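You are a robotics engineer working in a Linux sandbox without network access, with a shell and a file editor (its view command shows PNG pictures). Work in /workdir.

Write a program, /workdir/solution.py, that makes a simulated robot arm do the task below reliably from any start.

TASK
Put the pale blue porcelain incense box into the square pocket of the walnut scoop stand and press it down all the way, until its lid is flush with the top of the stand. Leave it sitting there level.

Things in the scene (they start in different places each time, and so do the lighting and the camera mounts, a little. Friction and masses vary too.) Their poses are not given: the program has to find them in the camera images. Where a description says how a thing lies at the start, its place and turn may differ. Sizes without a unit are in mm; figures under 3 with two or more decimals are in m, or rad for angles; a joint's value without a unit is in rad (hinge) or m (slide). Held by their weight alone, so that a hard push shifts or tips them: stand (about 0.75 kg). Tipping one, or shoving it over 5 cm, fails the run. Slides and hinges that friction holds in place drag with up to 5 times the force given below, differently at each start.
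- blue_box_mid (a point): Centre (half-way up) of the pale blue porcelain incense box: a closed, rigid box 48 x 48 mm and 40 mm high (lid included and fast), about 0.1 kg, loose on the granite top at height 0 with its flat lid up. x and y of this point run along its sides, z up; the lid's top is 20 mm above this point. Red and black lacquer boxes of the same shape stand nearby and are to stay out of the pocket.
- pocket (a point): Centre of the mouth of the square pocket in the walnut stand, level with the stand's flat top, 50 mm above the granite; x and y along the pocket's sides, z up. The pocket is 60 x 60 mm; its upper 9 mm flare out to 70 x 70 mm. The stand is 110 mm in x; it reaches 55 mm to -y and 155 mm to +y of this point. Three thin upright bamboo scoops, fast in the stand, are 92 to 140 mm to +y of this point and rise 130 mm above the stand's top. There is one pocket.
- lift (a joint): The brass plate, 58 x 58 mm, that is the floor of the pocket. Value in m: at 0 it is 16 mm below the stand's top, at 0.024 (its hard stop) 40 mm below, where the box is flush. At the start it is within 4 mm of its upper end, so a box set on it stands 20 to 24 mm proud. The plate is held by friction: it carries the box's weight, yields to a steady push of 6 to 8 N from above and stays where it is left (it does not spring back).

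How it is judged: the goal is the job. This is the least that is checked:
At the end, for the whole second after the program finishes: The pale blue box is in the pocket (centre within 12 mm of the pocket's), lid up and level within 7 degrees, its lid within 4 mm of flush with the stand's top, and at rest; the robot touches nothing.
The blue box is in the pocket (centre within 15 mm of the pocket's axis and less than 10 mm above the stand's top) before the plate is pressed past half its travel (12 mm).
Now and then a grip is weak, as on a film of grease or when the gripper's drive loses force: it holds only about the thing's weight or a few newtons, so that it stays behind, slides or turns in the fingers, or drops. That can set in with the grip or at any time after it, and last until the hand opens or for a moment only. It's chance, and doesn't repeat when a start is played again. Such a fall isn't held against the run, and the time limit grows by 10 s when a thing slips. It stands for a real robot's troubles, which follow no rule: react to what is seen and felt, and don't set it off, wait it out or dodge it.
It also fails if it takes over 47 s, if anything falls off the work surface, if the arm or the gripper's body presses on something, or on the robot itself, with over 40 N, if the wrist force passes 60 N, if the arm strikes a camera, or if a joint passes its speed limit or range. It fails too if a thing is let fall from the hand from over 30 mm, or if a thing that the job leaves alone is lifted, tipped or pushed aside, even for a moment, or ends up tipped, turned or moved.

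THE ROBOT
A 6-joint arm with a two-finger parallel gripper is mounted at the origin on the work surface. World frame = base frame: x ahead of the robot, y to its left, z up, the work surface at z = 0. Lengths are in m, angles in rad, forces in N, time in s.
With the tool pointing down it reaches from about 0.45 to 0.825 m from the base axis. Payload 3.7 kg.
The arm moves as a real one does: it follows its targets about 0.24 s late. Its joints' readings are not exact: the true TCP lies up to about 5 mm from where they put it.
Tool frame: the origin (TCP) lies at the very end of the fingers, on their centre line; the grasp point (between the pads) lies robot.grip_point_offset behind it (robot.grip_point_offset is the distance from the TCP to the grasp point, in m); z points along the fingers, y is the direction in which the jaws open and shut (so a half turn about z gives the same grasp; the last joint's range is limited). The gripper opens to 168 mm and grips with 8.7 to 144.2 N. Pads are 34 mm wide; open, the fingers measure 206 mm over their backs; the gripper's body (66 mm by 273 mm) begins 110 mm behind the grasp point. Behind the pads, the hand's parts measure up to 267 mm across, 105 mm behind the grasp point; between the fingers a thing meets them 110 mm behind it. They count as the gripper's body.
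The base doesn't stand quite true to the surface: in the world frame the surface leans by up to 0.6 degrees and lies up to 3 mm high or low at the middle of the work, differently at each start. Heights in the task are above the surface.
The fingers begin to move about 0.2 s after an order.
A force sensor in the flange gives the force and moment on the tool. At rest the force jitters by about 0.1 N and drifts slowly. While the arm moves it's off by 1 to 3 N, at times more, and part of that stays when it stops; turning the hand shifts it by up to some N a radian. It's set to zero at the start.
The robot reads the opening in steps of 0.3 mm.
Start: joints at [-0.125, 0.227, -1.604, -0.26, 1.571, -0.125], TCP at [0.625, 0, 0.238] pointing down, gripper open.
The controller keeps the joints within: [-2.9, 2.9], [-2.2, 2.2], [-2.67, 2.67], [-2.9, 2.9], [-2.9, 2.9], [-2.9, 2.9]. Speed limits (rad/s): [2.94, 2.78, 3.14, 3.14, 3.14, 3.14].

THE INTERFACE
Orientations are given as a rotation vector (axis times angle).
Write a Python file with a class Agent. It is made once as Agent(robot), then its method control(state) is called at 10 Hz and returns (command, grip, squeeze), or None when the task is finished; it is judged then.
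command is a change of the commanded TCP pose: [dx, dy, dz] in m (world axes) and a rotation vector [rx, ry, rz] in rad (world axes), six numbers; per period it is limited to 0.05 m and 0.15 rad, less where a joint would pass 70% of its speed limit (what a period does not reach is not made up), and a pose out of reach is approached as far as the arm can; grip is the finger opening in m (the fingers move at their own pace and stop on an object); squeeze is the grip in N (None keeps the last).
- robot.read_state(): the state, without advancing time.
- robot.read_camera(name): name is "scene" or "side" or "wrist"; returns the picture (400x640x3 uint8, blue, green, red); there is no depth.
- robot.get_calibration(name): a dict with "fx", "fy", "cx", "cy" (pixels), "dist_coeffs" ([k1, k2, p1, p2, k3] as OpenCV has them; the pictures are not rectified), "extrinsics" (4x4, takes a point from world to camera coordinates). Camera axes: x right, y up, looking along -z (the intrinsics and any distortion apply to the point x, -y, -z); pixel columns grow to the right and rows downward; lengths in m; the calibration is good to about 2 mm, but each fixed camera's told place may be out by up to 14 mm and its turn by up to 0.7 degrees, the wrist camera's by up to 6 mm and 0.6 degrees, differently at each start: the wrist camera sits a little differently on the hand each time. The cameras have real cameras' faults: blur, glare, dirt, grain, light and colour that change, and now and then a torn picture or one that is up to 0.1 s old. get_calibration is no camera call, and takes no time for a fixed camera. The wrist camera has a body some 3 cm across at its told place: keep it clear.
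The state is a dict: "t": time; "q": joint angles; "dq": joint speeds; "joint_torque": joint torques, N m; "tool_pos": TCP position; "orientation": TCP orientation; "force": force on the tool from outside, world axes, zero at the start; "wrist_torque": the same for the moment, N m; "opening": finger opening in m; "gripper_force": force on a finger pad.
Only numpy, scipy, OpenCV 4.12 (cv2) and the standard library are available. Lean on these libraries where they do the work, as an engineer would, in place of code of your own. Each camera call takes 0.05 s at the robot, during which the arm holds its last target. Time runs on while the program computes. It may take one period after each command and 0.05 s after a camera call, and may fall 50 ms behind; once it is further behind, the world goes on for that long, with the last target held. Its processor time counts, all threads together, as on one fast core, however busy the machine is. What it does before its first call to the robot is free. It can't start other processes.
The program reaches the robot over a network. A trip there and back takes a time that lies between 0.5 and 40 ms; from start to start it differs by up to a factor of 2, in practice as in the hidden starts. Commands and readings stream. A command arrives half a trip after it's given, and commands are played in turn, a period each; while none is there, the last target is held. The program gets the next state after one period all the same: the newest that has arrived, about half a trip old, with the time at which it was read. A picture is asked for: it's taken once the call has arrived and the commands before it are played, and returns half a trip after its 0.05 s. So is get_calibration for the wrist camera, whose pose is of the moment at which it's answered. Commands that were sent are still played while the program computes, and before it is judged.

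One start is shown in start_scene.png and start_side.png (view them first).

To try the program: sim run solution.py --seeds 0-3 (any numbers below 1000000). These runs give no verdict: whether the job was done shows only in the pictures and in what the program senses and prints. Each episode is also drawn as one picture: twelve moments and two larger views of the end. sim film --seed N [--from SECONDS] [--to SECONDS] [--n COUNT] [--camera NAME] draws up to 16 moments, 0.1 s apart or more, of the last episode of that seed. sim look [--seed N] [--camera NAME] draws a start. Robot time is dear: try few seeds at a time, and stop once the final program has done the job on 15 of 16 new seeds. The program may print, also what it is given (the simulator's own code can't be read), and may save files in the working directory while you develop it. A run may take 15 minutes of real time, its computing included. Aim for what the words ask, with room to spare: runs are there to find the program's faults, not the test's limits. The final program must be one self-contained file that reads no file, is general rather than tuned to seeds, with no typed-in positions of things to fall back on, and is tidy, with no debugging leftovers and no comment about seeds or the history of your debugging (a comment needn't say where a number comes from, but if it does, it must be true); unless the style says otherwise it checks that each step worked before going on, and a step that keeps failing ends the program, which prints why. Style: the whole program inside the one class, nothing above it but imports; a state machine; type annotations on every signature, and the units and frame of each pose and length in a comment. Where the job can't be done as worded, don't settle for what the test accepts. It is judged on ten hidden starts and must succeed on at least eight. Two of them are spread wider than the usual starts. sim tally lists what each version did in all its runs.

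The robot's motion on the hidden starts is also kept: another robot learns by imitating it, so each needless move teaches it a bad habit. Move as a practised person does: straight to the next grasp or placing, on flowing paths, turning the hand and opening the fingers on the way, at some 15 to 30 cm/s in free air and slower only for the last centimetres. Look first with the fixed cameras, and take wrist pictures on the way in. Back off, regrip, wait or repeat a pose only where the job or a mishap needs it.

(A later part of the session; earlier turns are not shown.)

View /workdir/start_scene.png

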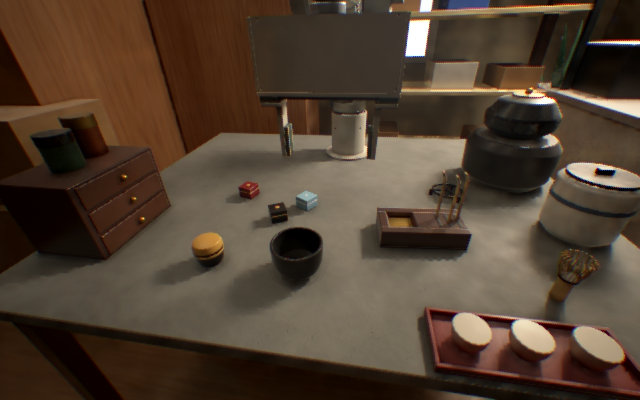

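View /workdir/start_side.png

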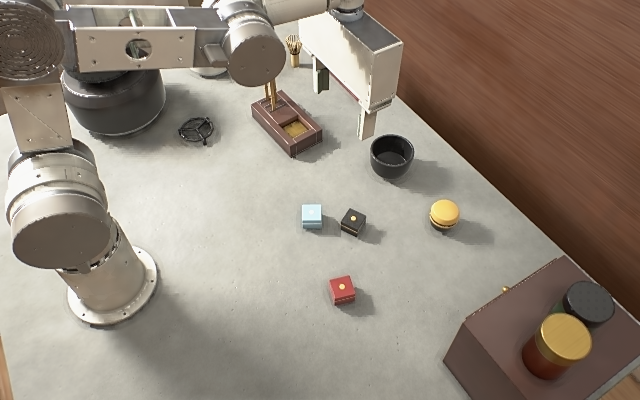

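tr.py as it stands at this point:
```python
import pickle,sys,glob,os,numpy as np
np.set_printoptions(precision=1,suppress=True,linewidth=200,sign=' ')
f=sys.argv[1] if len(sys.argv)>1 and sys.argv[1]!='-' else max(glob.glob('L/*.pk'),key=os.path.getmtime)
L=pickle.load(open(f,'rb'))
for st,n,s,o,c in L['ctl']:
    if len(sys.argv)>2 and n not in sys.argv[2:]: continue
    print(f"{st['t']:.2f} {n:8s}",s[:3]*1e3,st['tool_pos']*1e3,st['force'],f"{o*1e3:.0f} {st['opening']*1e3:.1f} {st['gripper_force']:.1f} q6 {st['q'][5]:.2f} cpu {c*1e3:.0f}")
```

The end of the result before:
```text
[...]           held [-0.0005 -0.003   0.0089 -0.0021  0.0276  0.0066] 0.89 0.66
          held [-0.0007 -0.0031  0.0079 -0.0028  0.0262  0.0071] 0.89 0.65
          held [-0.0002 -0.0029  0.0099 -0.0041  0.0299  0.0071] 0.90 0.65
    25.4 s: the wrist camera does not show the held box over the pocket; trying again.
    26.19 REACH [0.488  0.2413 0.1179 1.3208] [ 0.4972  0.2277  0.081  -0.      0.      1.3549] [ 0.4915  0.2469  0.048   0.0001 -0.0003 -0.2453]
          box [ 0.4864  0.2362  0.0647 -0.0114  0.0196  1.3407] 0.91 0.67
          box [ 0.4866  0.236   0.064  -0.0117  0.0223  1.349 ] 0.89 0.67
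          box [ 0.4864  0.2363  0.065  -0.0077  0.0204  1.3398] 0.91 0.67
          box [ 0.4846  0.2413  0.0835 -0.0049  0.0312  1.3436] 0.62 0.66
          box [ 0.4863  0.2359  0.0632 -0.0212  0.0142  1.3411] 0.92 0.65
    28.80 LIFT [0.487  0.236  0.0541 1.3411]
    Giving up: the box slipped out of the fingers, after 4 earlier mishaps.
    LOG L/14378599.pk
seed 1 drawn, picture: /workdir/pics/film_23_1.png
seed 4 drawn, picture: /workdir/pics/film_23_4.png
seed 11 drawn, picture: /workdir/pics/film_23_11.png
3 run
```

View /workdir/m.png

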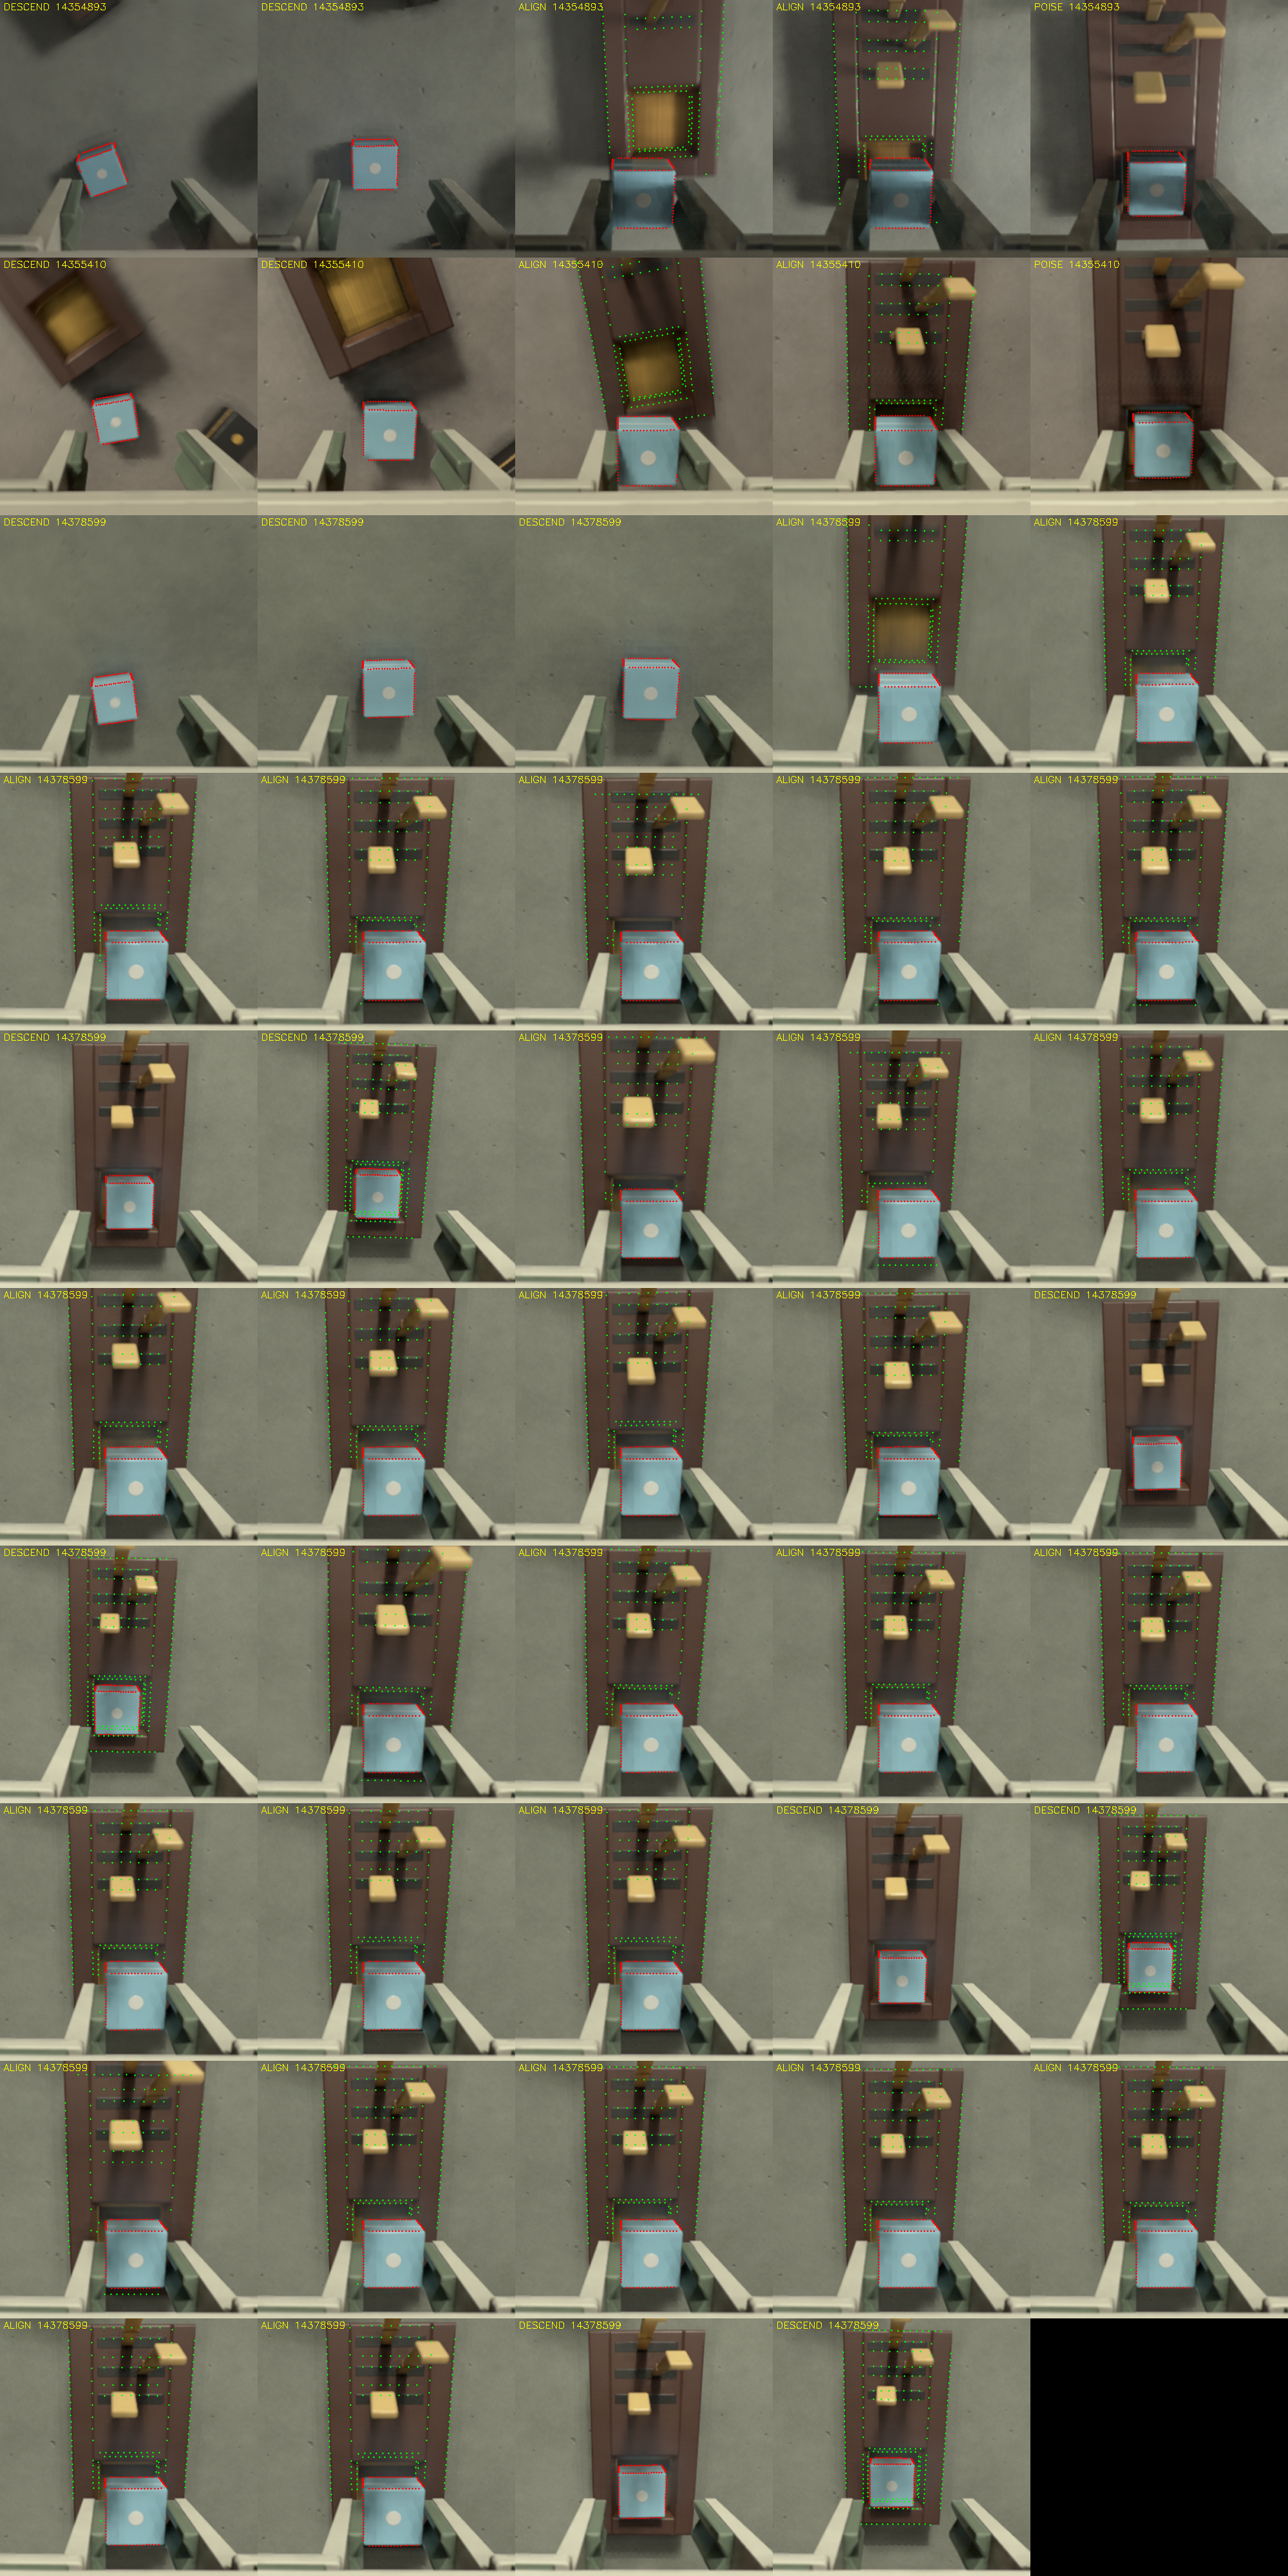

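```bash
cd /workdir; python3 tr.py L/14355410.pk SEAT RELEASE POISE PRESS WITHDRAW;  python3 tr.py L/14354893.pk SEAT RELEASE POISE PRESS; python3 tr.py L/14378599.pk DESCEND GRIP LIFT | (head -32; echo; tail -14)
```

View /workdir/pics/film_23_4.png

```text
5.17 SEAT     [ 568.7  118.4   93.2] [ 562.   115.8   96.2] [ 4.3 -0.3 -1.8] 30 48.0 24.9 q6 -1.30 cpu 38
5.35 SEAT     [ 568.3  117.    90.8] [ 567.2  118.6   93.4] [ 3.5 -0.9 -1.4] 30 48.0 24.9 q6 -1.29 cpu 0
5.45 SEAT     [ 567.8  115.6   86.7] [ 568.4  119.    93.5] [ 3.5 -0.5 -1.4] 30 48.0 24.9 q6 -1.29 cpu 0
5.55 SEAT     [ 567.8  115.6   80.7] [ 569.   119.    93.8] [ 3.1 -0.4 -0.9] 30 48.0 24.9 q6 -1.29 cpu 1
5.65 SEAT     [ 567.8  115.6   75.7] [ 569.9  118.3   93.2] [ 3.9 -0.4 -0.5] 30 48.0 24.9 q6 -1.29 cpu 0
5.75 SEAT     [ 567.8  115.6   71.8] [ 569.3  116.9   89.6] [ 3.6 -0.5 -0.3] 30 48.0 24.9 q6 -1.29 cpu 0
5.85 SEAT     [ 567.8  115.6   68.9] [ 568.5  116.1   84.2] [ 3.4 -1.  -0.6] 30 48.0 24.9 q6 -1.29 cpu 1
5.95 SEAT     [ 567.8  115.6   67.1] [ 568.   115.8   78.6] [ 3.2 -1.2 -1.4] 30 48.0 24.9 q6 -1.29 cpu 0
6.05 SEAT     [ 567.8  115.6   65.3] [ 567.7  115.7   74.2] [ 4.2 -0.4 -1.5] 30 48.0 24.9 q6 -1.29 cpu 0
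6.15 SEAT     [ 567.8  115.6   63.5] [ 567.8  115.6   71. ] [ 3.9 -0.8 -1.6] 30 48.0 24.9 q6 -1.29 cpu 0
6.25 SEAT     [ 567.8  115.6   61.7] [ 567.9  115.6   68.8] [ 3.7 -0.8 -0.3] 30 48.0 24.9 q6 -1.29 cpu 0
6.35 SEAT     [ 567.8  115.6   59.9] [ 568.1  115.6   66.9] [ 3.1 -1.6 -0.4] 30 48.0 24.9 q6 -1.29 cpu 0
6.45 SEAT     [ 567.8  115.6   58.1] [ 568.1  115.6   65.1] [ 3.7 -0.7 -0.9] 30 48.0 24.9 q6 -1.29 cpu 0
6.55 SEAT     [ 567.8  115.6   56.3] [ 568.1  115.6   63.2] [ 3.7 -0.9 -0.5] 30 48.0 24.9 q6 -1.29 cpu 0
6.65 SEAT     [ 567.8  115.6   54.5] [ 568.   115.6   61.3] [ 3.8 -1.2 -0.4] 30 48.0 24.9 q6 -1.29 cpu 0
6.75 SEAT     [ 567.8  115.6   52.7] [ 568.   115.6   59.4] [ 4.1 -0.8 -0.6] 30 48.0 24.9 q6 -1.29 cpu 0
6.85 RELEASE  [ 567.8  115.6   56.5] [ 569.   115.6   58.5] [ 1.6 -0.7 10.1] 62 48.0 24.9 q6 -1.29 cpu 0
6.95 RELEASE  [ 567.8  115.6   56.5] [ 569.2  115.7   57.1] [ 1.7 -0.8 10.5] 62 48.0 24.9 q6 -1.29 cpu 0
7.05 RELEASE  [ 567.8  115.6   56.5] [ 569.2  115.7   56. ] [ 5.8 -0.4  9.4] 62 48.0 24.9 q6 -1.29 cpu 0
7.15 POISE    [ 567.8  115.6   60.5] [ 568.8  115.6   55.9] [ 5.7 -1.6  2.9] 62 53.2 0.6 q6 -1.29 cpu 1
7.25 POISE    [ 567.8  115.6   68.5] [ 568.1  115.5   55.8] [ 3.6 -0.5  0.6] 62 60.8 0.3 q6 -1.29 cpu 0
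7.35 POISE    [ 567.8  115.6   76.8] [ 567.4  115.5   56.2] [ 4.3 -0.3 -0.1] 62 61.7 0.0 q6 -1.29 cpu 0
7.45 POISE    [ 567.8  115.6   81. ] [ 566.3  115.4   58.2] [ 3.1 -0.8 -1.6] 62 62.0 0.0 q6 -1.29 cpu 0
7.55 POISE    [ 567.8  115.6   81.2] [ 566.7  115.5   64.3] [ 3.7 -0.6 -0.1] 62 62.0 0.0 q6 -1.29 cpu 1
7.65 POISE    [ 567.8  115.6   81.2] [ 568.1  115.5   72.5] [ 3.6 -0.   0.2] 4 62.0 0.0 q6 -1.29 cpu 34
7.83 POISE    [ 567.8  115.6   81.2] [ 568.7  115.6   80.4] [ 4.4 -0.6  0.1] 4 62.0 0.0 q6 -1.29 cpu 0
7.93 POISE    [ 567.8  115.6   81.2] [ 568.   115.5   80.5] [ 3.9  0.2 -0.2] 4 62.0 0.0 q6 -1.29 cpu 1
8.03 POISE    [ 567.8  115.6   81.2] [ 567.7  115.5   80.3] [ 4.1  0.1 -0.4] 4 56.8 0.0 q6 -1.29 cpu 0
8.13 POISE    [ 567.8  115.6   81.2] [ 567.7  115.5   80.5] [ 4.3 -0.2 -0.8] 4 42.6 0.0 q6 -1.29 cpu 0
8.23 PRESS    [ 567.8  115.6   81.2] [ 567.8  115.5   80.9] [ 4.4 -0.  -0.5] 4 27.1 0.0 q6 -1.29 cpu 0
8.33 PRESS    [ 567.8  115.6   79.8] [ 567.9  115.5   81.1] [ 4.   0.4 -0.2] 4 11.6 0.0 q6 -1.29 cpu 0
8.43 PRESS    [ 567.8  115.6   77.2] [ 567.9  115.5   81.2] [ 4.3  0.1 -0.4] 4 4.9 0.0 q6 -1.29 cpu 0
8.53 PRESS    [ 567.8  115.6   73.9] [ 567.9  115.5   81.2] [ 4.2 -0.  -0.3] 4 4.3 0.0 q6 -1.29 cpu 0
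8.63 PRESS    [ 567.8  115.6   71.4] [ 568.6  115.6   81.3] [ 3.6 -1.   0.1] 4 4.0 0.0 q6 -1.29 cpu 0
8.73 PRESS    [ 567.8  115.6   69.6] [ 569.2  115.6   79.9] [ 3.9 -0.8  0.3] 4 4.0 0.0 q6 -1.29 cpu 0
8.83 PRESS    [ 567.8  115.6   67.8] [ 568.5  115.6   76.4] [ 3.4 -1.1 -0. ] 4 4.0 0.0 q6 -1.29 cpu 0
8.93 PRESS    [ 567.8  115.6   66.2] [ 568.5  115.6   73.5] [ 1.1 -1.1  9.5] 4 4.0 4.9 q6 -1.29 cpu 0
9.03 PRESS    [ 567.8  115.6   64.9] [ 569.   115.6   72. ] [ 1.4 -0.9 10.2] 4 4.0 4.9 q6 -1.29 cpu 0
9.13 PRESS    [ 567.8  115.6   63.9] [ 569.   115.6   70.2] [ 1.5 -0.7 10.7] 4 4.0 4.9 q6 -1.29 cpu 0
9.23 PRESS    [ 567.8  115.6   62.9] [ 569.   115.6   68.5] [ 1.8 -0.8 10.7] 4 4.0 4.9 q6 -1.29 cpu 1
9.33 PRESS    [ 567.8  115.6   61.8] [ 569.   115.6   67. ] [ 1.6 -1.  10.3] 4 4.0 4.9 q6 -1.29 cpu 0
9.43 PRESS    [ 567.8  115.6   60.8] [ 569.   115.6   65.8] [ 1.  -0.6 10. ] 4 4.0 4.9 q6 -1.29 cpu 0
9.53 PRESS    [ 567.8  115.6   59.8] [ 569.   115.6   64.7] [ 1.3 -1.1 10.7] 4 4.0 4.9 q6 -1.29 cpu 0
9.63 PRESS    [ 567.8  115.6   58.7] [ 569.   115.6   63.6] [ 1.7 -1.2 10.3] 4 4.0 4.8 q6 -1.29 cpu 0
9.73 PRESS    [ 567.8  115.6   57.7] [ 569.   115.6   62.6] [ 1.3 -1.5  9.9] 4 4.0 4.8 q6 -1.29 cpu 0
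9.83 PRESS    [ 567.8  115.6   56.6] [ 569.   115.6   61.6] [ 1.8 -1.5  9.8] 4 4.0 4.8 q6 -1.29 cpu 0
9.93 PRESS    [ 567.8  115.6   55.6] [ 569.   115.6   60.5] [ 1.3 -1.2 10.3] 4 4.0 4.8 q6 -1.29 cpu 0
10.03 PRESS    [ 567.8  115.6   54.6] [ 569.   115.6   59.5] [ 1.  -1.1  9.7] 4 4.0 4.8 q6 -1.29 cpu 0
10.13 PRESS    [ 567.8  115.6   53.5] [ 569.   115.6   58.4] [ 1.  -1.3 10.1] 4 4.0 4.8 q6 -1.29 cpu 1
10.23 PRESS    [ 567.8  115.6   52.5] [ 569.   115.6   57.4] [ 1.1 -0.7 10. ] 4 4.0 4.8 q6 -1.29 cpu 0
10.33 PRESS    [ 567.8  115.6   51.4] [ 569.   115.6   56.3] [ 0.3 -1.5 10.3] 4 4.0 4.8 q6 -1.29 cpu 0
10.43 PRESS    [ 567.8  115.6   50.5] [ 569.4  115.6   55.7] [-2.4 -1.2 21. ] 4 4.0 10.3 q6 -1.29 cpu 0
10.53 PRESS    [ 567.8  115.6   49.7] [ 570.3  115.7   55.7] [-3.6 -1.  28.2] 4 4.0 13.8 q6 -1.29 cpu 0
10.63 WITHDRAW [ 567.8  115.6   60.6] [ 571.2  115.8   55.6] [-5.5 -1.2 36.3] 4 4.0 18.2 q6 -1.29 cpu 0
10.73 WITHDRAW [ 567.8  115.6   70.6] [ 572.   115.8   55.6] [-7.  -1.4 44.7] 4 4.3 22.4 q6 -1.29 cpu 0
10.83 WITHDRAW [ 567.8  115.6   85.6] [ 571.6  115.8   55.7] [10.1 -0.5 21.3] 4 4.0 10.5 q6 -1.29 cpu 0
10.93 WITHDRAW [ 567.8  115.6   97.3] [ 567.3  115.5   56.2] [ 3.5 -0.2 -2.2] 4 4.0 0.0 q6 -1.29 cpu 0
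11.03 WITHDRAW [ 567.8  115.6  104. ] [ 565.8  115.4   63.4] [ 3.7 -0.5 -1. ] 4 4.0 0.0 q6 -1.29 cpu 0
11.13 WITHDRAW [ 567.8  115.6  105.6] [ 567.1  115.5   76.4] [ 3.6 -0.3  0.3] 4 4.0 0.0 q6 -1.29 cpu 0
11.23 WITHDRAW [ 567.8  115.6  105.6] [ 568.2  115.6   88.9] [ 3.4 -0.5  0.6] 4 4.0 0.0 q6 -1.29 cpu 0
5.87 SEAT     [ 617.3  189.    87.9] [ 617.5  181.5   97.5] [ 0.5  6.  -1.9] 30 48.0 24.9 q6 -1.62 cpu 47
6.07 SEAT     [ 616.4  188.6   84.1] [ 617.9  187.4   90.7] [ 0.9  6.  -1.7] 30 48.0 24.9 q6 -1.61 cpu 0
6.17 SEAT     [ 615.5  188.3   78.6] [ 618.5  188.4   90.2] [-0.1  5.6 -1.9] 30 48.0 24.9 q6 -1.61 cpu 0
6.27 SEAT     [ 615.5  188.3   72.6] [ 619.3  188.8   90.3] [-0.   6.2 -0.6] 30 48.0 24.9 q6 -1.61 cpu 0
6.37 SEAT     [ 615.5  188.3   67.6] [ 618.6  188.7   87.7] [ 0.1  5.6 -1.3] 30 48.0 24.9 q6 -1.61 cpu 0
6.47 SEAT     [ 615.5  188.3   63.7] [ 617.3  188.4   82.8] [ 0.6  5.8 -1.6] 30 48.0 24.9 q6 -1.61 cpu 1
6.57 SEAT     [ 615.5  188.3   60.8] [ 616.4  188.3   77. ] [ 0.5  6.5 -1.5] 30 48.0 24.9 q6 -1.61 cpu 0
6.67 SEAT     [ 615.5  188.3   59. ] [ 615.9  188.2   71.4] [ 0.   5.9 -0.8] 30 48.0 24.9 q6 -1.61 cpu 0
6.77 SEAT     [ 615.5  188.3   57.2] [ 615.7  188.1   66.9] [ 0.4  5.5 -1.2] 30 48.0 24.9 q6 -1.61 cpu 0
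6.87 SEAT     [ 615.5  188.3   55.4] [ 615.8  188.2   63.6] [ 0.8  6.5 -1.7] 30 48.0 24.9 q6 -1.61 cpu 1
6.97 SEAT     [ 615.5  188.3   53.6] [ 615.9  188.2   61.3] [ 0.8  6.2 -0.8] 30 48.0 24.9 q6 -1.61 cpu 0
7.07 SEAT     [ 615.5  188.3   51.8] [ 616.   188.2   59.4] [-0.2  5.1  1. ] 30 48.0 24.9 q6 -1.61 cpu 0
7.17 RELEASE  [ 615.5  188.3   56.5] [ 616.9  188.4   58.5] [-1.   5.7  6.5] 62 48.0 25.0 q6 -1.61 cpu 0
7.27 RELEASE  [ 615.5  188.3   56.5] [ 617.   188.4   56.9] [-0.7  5.1  6.6] 62 48.0 25.0 q6 -1.61 cpu 0
7.37 RELEASE  [ 615.5  188.3   56.5] [ 616.9  188.4   55.6] [ 1.1  5.8  6. ] 62 48.0 25.0 q6 -1.61 cpu 0
7.47 POISE    [ 615.5  188.3   60.5] [ 616.3  188.3   55.4] [ 0.   5.6  0.4] 62 52.3 0.0 q6 -1.61 cpu 0
7.57 POISE    [ 615.5  188.3   68.5] [ 615.8  188.2   55.8] [-0.1  6.   0.3] 62 60.5 0.0 q6 -1.61 cpu 0
7.67 POISE    [ 615.5  188.3   78.1] [ 615.4  188.1   56.6] [ 0.7  5.5 -0.2] 62 61.7 0.0 q6 -1.61 cpu 1
7.77 POISE    [ 615.5  188.3   83.7] [ 614.5  188.    58.5] [ 0.4  5.7 -0.4] 62 62.0 0.0 q6 -1.61 cpu 0
7.87 POISE    [ 615.5  188.3   85.3] [ 614.8  188.    64.3] [ 0.3  5.9 -1.3] 62 62.0 0.0 q6 -1.61 cpu 0
7.97 POISE    [ 615.5  188.3   85.3] [ 615.9  188.2   73. ] [ 1.3  5.8  0.2] 62 62.0 0.0 q6 -1.61 cpu 1
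8.07 POISE    [ 615.5  188.3   85.3] [ 616.7  188.4   80.5] [-0.2  6.9  0.8] 4 62.0 0.0 q6 -1.61 cpu 32
8.26 POISE    [ 615.5  188.3   85.3] [ 616.2  188.3   84.9] [ 0.2  6.  -0.1] 4 62.0 0.0 q6 -1.61 cpu 0
8.36 POISE    [ 615.5  188.3   85.3] [ 615.7  188.2   84.8] [ 0.4  5.5 -0.4] 4 62.0 0.0 q6 -1.61 cpu 0
8.46 POISE    [ 615.5  188.3   85.3] [ 615.6  188.2   84.9] [ 0.2  5.9 -0.2] 4 57.8 0.0 q6 -1.61 cpu 0
8.56 POISE    [ 615.5  188.3   85.3] [ 615.7  188.2   85.3] [ 0.2  5.7 -0.2] 4 43.8 0.0 q6 -1.61 cpu 0
8.66 PRESS    [ 615.5  188.3   85.3] [ 615.8  188.2   85.5] [ 0.1  5.9 -0.2] 4 28.6 0.0 q6 -1.61 cpu 0
8.76 PRESS    [ 615.5  188.3   84. ] [ 615.8  188.2   85.7] [ 0.3  6.   0. ] 4 12.8 0.0 q6 -1.61 cpu 0
8.86 PRESS    [ 615.5  188.3   81.3] [ 615.9  188.2   85.7] [-0.   5.9 -0.2] 4 5.2 0.0 q6 -1.61 cpu 0
8.96 PRESS    [ 615.5  188.3   78. ] [ 615.9  188.2   85.8] [-0.1  6.1 -0.2] 4 4.3 0.0 q6 -1.61 cpu 0
9.06 PRESS    [ 615.5  188.3   75.5] [ 616.3  188.3   85.9] [ 0.4  5.8  0.1] 4 4.0 0.0 q6 -1.61 cpu 0
9.16 PRESS    [ 615.5  188.3   73.7] [ 617.1  188.4   84.8] [ 0.7  5.5  1.3] 4 4.0 0.0 q6 -1.61 cpu 0
9.26 PRESS    [ 615.5  188.3   71.9] [ 616.5  188.3   81.3] [ 0.3  6.4  0.3] 4 4.0 0.0 q6 -1.61 cpu 0
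9.36 PRESS    [ 615.5  188.3   70.1] [ 615.9  188.2   77.9] [ 0.2  5.6  0.1] 4 4.0 0.0 q6 -1.61 cpu 0
9.46 PRESS    [ 615.5  188.3   68.3] [ 615.8  188.2   75.5] [ 0.6  5.8 -0.4] 4 4.0 0.0 q6 -1.61 cpu 0
9.56 PRESS    [ 615.5  188.3   66.5] [ 615.9  188.2   73.8] [ 0.8  6.2  0.7] 4 4.0 0.0 q6 -1.61 cpu 0
9.66 PRESS    [ 615.5  188.3   64.7] [ 616.   188.2   72. ] [ 0.3  5.7  0.8] 4 4.0 0.0 q6 -1.61 cpu 0
9.76 PRESS    [ 615.5  188.3   63.1] [ 616.   188.2   70.3] [-1.8  6.   6.1] 4 4.0 3.0 q6 -1.61 cpu 0
9.86 PRESS    [ 615.5  188.3   61.8] [ 616.6  188.4   69.1] [-1.   5.4  6.7] 4 4.0 3.1 q6 -1.61 cpu 0
9.96 PRESS    [ 615.5  188.3   60.7] [ 616.6  188.4   67.5] [-1.   5.1  6.3] 4 4.0 3.1 q6 -1.61 cpu 0
10.06 PRESS    [ 615.5  188.3   59.6] [ 616.6  188.4   65.8] [-0.2  5.7  6.6] 4 4.0 3.1 q6 -1.61 cpu 0
10.16 PRESS    [ 615.5  188.3   58.5] [ 616.6  188.4   64.3] [-0.   5.1  6.9] 4 4.0 3.1 q6 -1.61 cpu 0
10.26 PRESS    [ 615.5  188.3   57.4] [ 616.6  188.4   63. ] [ 0.   5.6  6.5] 4 4.0 3.1 q6 -1.61 cpu 0
10.36 PRESS    [ 615.5  188.3   56.3] [ 616.6  188.4   61.8] [-0.3  5.6  6.5] 4 4.0 3.1 q6 -1.61 cpu 0
10.46 PRESS    [ 615.5  188.3   55.2] [ 616.6  188.4   60.7] [-0.2  5.9  6.8] 4 4.0 3.1 q6 -1.61 cpu 0
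10.56 PRESS    [ 615.5  188.3   54.1] [ 616.6  188.4   59.6] [-0.4  5.8  6.3] 4 4.0 3.1 q6 -1.61 cpu 0
10.66 PRESS    [ 615.5  188.3   53. ] [ 616.6  188.4   58.5] [-0.4  5.8  6.6] 4 4.0 3.1 q6 -1.61 cpu 0
10.76 PRESS    [ 615.5  188.3   51.9] [ 616.6  188.4   57.4] [-0.7  5.5  6.2] 4 4.0 3.1 q6 -1.61 cpu 0
10.86 PRESS    [ 615.5  188.3   50.8] [ 616.6  188.4   56.3] [-0.1  6.1  6.8] 4 4.0 3.1 q6 -1.61 cpu 1
10.96 PRESS    [ 615.5  188.3   49.7] [ 616.6  188.4   55.2] [-0.3  6.1  6.6] 4 4.0 3.1 q6 -1.61 cpu 0
11.06 PRESS    [ 615.5  188.3   48.6] [ 616.6  188.4   54.1] [-0.5  6.1  6.4] 4 4.0 3.1 q6 -1.61 cpu 0
11.16 PRESS    [ 615.5  188.3   47.5] [ 616.6  188.4   53. ] [-0.4  5.8  6. ] 4 4.0 3.1 q6 -1.61 cpu 0
11.26 PRESS    [ 615.5  188.3   46.5] [ 617.2  188.5   52.5] [-2.2  5.2 16.7] 4 4.0 8.1 q6 -1.61 cpu 0
2.23 DESCEND  [ 354.6 -341.   126. ] [ 411.6 -272.5  151. ] [ 1.4  0.2 -0.1] 72 72.0 0.0 q6 -1.80 cpu 0
2.33 DESCEND  [ 344.9 -353.3  117.9] [ 396.7 -291.5  144.9] [ 2.1  0.1 -0. ] 72 72.0 0.0 q6 -1.93 cpu 1
2.43 DESCEND  [ 340.2 -359.2  108. ] [ 381.6 -310.4  138.6] [ 2.   0.1  0.8] 72 72.0 0.0 q6 -2.05 cpu 0
2.53 DESCEND  [ 340.2 -359.2   96. ] [ 367.3 -328.6  132.3] [ 0.6 -0.4  1.7] 72 72.0 0.0 q6 -2.17 cpu 1
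2.63 DESCEND  [ 339.8 -360.7   84.3] [ 355.4 -343.4  125. ] [ 0.6 -0.1  1. ] 72 72.0 0.0 q6 -2.26 cpu 114
2.92 DESCEND  [ 339.1 -363.7   73. ] [ 341.3 -357.6  100.1] [ 1.5  0.8 -0.6] 72 72.0 0.0 q6 -2.36 cpu 0
3.02 DESCEND  [ 337.9 -368.3   61.9] [ 341.7 -359.3   97.6] [ 2.   1.   1.6] 72 72.0 0.0 q6 -2.37 cpu 0
3.12 DESCEND  [ 337.1 -371.6   54. ] [ 342.  -361.4   92. ] [ 1.9  0.9  1.8] 72 72.0 0.0 q6 -2.38 cpu 0
3.23 DESCEND  [ 336.7 -373.3   49.8] [ 341.1 -363.3   81.9] [ 1.9  0.7  0.2] 72 72.0 0.0 q6 -2.40 cpu 0
3.33 DESCEND  [ 338.7 -370.8   49.8] [ 339.9 -366.1   70.9] [ 2.4  0.9 -0.3] 72 72.0 0.0 q6 -2.43 cpu 19
3.52 DESCEND  [ 340.8 -368.    47.7] [ 337.6 -370.6   55.1] [ 1.2  0.2  0.4] 72 72.0 0.0 q6 -2.47 cpu 22
3.72 DESCEND  [ 343. -365.   43.] [ 337.9 -372.1   51.5] [ 1.5  1.1  0. ] 72 72.0 0.0 q6 -2.48 cpu 0
3.82 DESCEND  [ 343.1 -364.6   35. ] [ 339.  -371.7   51.5] [ 2.   0.8  0.4] 72 72.0 0.0 q6 -2.47 cpu 0
3.92 DESCEND  [ 343.3 -364.4   28.4] [ 340.5 -370.1   50. ] [ 1.9  1.3  1.1] 72 72.0 0.0 q6 -2.47 cpu 0
4.02 DESCEND  [ 343.3 -364.2   24.6] [ 342.3 -367.8   46.1] [ 2.   1.3  1.3] 72 72.0 0.0 q6 -2.46 cpu 0
4.12 DESCEND  [ 343.4 -364.2   23.3] [ 343.1 -366.    39.8] [ 1.3  0.7  1. ] 72 72.0 0.0 q6 -2.45 cpu 0
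4.22 DESCEND  [ 343.4 -364.2   23.3] [ 343.  -364.5   32.6] [ 1.5  1.1  0.4] 72 72.0 0.0 q6 -2.45 cpu 0
4.32 GRIP     [ 343.4 -364.2   23.3] [ 342.8 -363.8   27.2] [ 2.   0.1 -0.9] 30 72.0 0.0 q6 -2.44 cpu 0
4.42 GRIP     [ 343.4 -364.2   23.3] [ 342.9 -363.8   24.7] [ 2.1  0.8  0.1] 30 72.0 0.0 q6 -2.44 cpu 0
4.52 GRIP     [ 343.4 -364.2   23.3] [ 343.3 -364.2   24.3] [ 2.1  1.   0.5] 30 72.0 0.0 q6 -2.44 cpu 0
4.62 GRIP     [ 343.4 -364.2   23.3] [ 343.6 -364.5   24.3] [ 1.9  0.8  0.5] 30 67.8 0.0 q6 -2.44 cpu 0
4.72 GRIP     [ 343.4 -364.2   23.3] [ 343.7 -364.5   24.2] [ 1.9  1.3  1. ] 30 53.8 0.2 q6 -2.44 cpu 0
4.82 LIFT     [ 343.4 -364.2   30. ] [ 343.7 -364.5   24.1] [ 0.9  2.2  5.3] 30 48.0 25.0 q6 -2.44 cpu 1
4.92 LIFT     [ 343.4 -364.2   43.3] [ 343.8 -364.6   24.1] [ 0.3  2.9  7.5] 30 48.0 25.0 q6 -2.44 cpu 1
5.02 LIFT     [ 343.4 -364.2   63.3] [ 343.5 -364.2   24.1] [ 2.6 -0.5  1.9] 30 48.0 25.0 q6 -2.44 cpu 0
5.12 LIFT     [ 343.4 -364.2   83.3] [ 342.1 -362.1   25.9] [ 1.1  1.3 -2.7] 30 48.0 25.0 q6 -2.44 cpu 0
10.72 DESCEND  [ 495.3  234.7  141.2] [ 487.6  241.2  119. ] [ 2.1  0.4 -0.1] 72 72.0 0.0 q6 -1.01 cpu 0
10.82 DESCEND  [ 499.6  230.9  150.9] [ 487.4  241.1  119.8] [ 1.5  0.8 -1.1] 72 72.0 0.0 q6 -1.01 cpu 297
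11.28 DESCEND  [ 500.8  229.9  149.2] [ 495.3  234.9  140.6] [ 2.2  0.3 -0.1] 72 72.0 0.0 q6 -1.05 cpu 55
11.48 DESCEND  [ 499.3  231.2  137.4] [ 497.4  232.8  145.6] [ 1.6  0.9  0.1] 72 72.0 0.0 q6 -1.07 cpu 0
11.58 DESCEND  [ 498.   232.3  125.5] [ 499.7  231.7  149.5] [ 1.3  0.8  0.5] 72 72.0 0.0 q6 -1.08 cpu 0
11.68 DESCEND  [ 496.7  233.4  113.6] [ 500.9  231.   149.5] [ 1.8  0.9  1.4] 72 72.0 0.0 q6 -1.08 cpu 0

27.70 DESCEND  [ 488.8  234.    79. ] [ 493.5  230.5  120.8] [ 1.8  1.1  0.8] 72 72.0 0.0 q6 -1.06 cpu 0
27.80 DESCEND  [ 487.9  234.7   69.8] [ 492.4  231.3  109.2] [ 1.3  0.4  1.2] 72 72.0 0.0 q6 -1.05 cpu 0
27.90 DESCEND  [ 487.2  235.3   61.8] [ 491.2  232.1   97.6] [ 1.6  0.9  1.2] 72 72.0 0.0 q6 -1.05 cpu 0
28.00 DESCEND  [ 486.7  235.7   56.2] [ 490.   232.8   86.4] [ 1.5  1.7 -0. ] 72 72.0 0.0 q6 -1.05 cpu 1
28.10 DESCEND  [ 486.4  235.9   53.3] [ 488.9  233.5   76.3] [ 1.6  0.6  0.9] 72 72.0 0.0 q6 -1.04 cpu 0
28.20 DESCEND  [ 486.3  235.9   53. ] [ 487.8  234.1   67.5] [ 0.9  0.8 -0. ] 72 72.0 0.0 q6 -1.04 cpu 0
28.30 GRIP     [ 486.3  235.9   53. ] [ 487.   234.7   60.7] [ 1.4  1.1  0.7] 30 72.0 0.0 q6 -1.04 cpu 0
28.40 GRIP     [ 486.3  235.9   53. ] [ 486.6  235.2   56.5] [ 0.9  0.7 -0.1] 30 72.0 0.0 q6 -1.04 cpu 0
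28.50 GRIP     [ 486.3  235.9   53. ] [ 486.6  235.6   54.7] [ 1.2  1.1  0.2] 30 72.0 0.0 q6 -1.04 cpu 0
28.60 GRIP     [ 486.3  235.9   53. ] [ 486.8  235.8   54.4] [ 1.2  1.   0.5] 30 67.8 0.0 q6 -1.03 cpu 0
28.70 GRIP     [ 486.3  235.9   53. ] [ 486.9  235.9   54.2] [ 1.3  0.8  0.1] 30 53.8 0.0 q6 -1.03 cpu 0
28.80 LIFT     [ 486.3  235.9   59.7] [ 487.   236.    54.1] [ 0.4  0.4  4.6] 30 48.0 25.0 q6 -1.03 cpu 0
28.90 LIFT     [ 486.3  235.9   73. ] [ 487.1  236.1   54.1] [ 0.  -0.1  7.7] 30 48.0 25.0 q6 -1.03 cpu 0
29.00 LIFT     [ 486.3  235.9   93. ] [ 486.5  235.9   53.8] [ 2.1  0.5  1.3] 30 48.0 8.9 q6 -1.03 cpu 1
```

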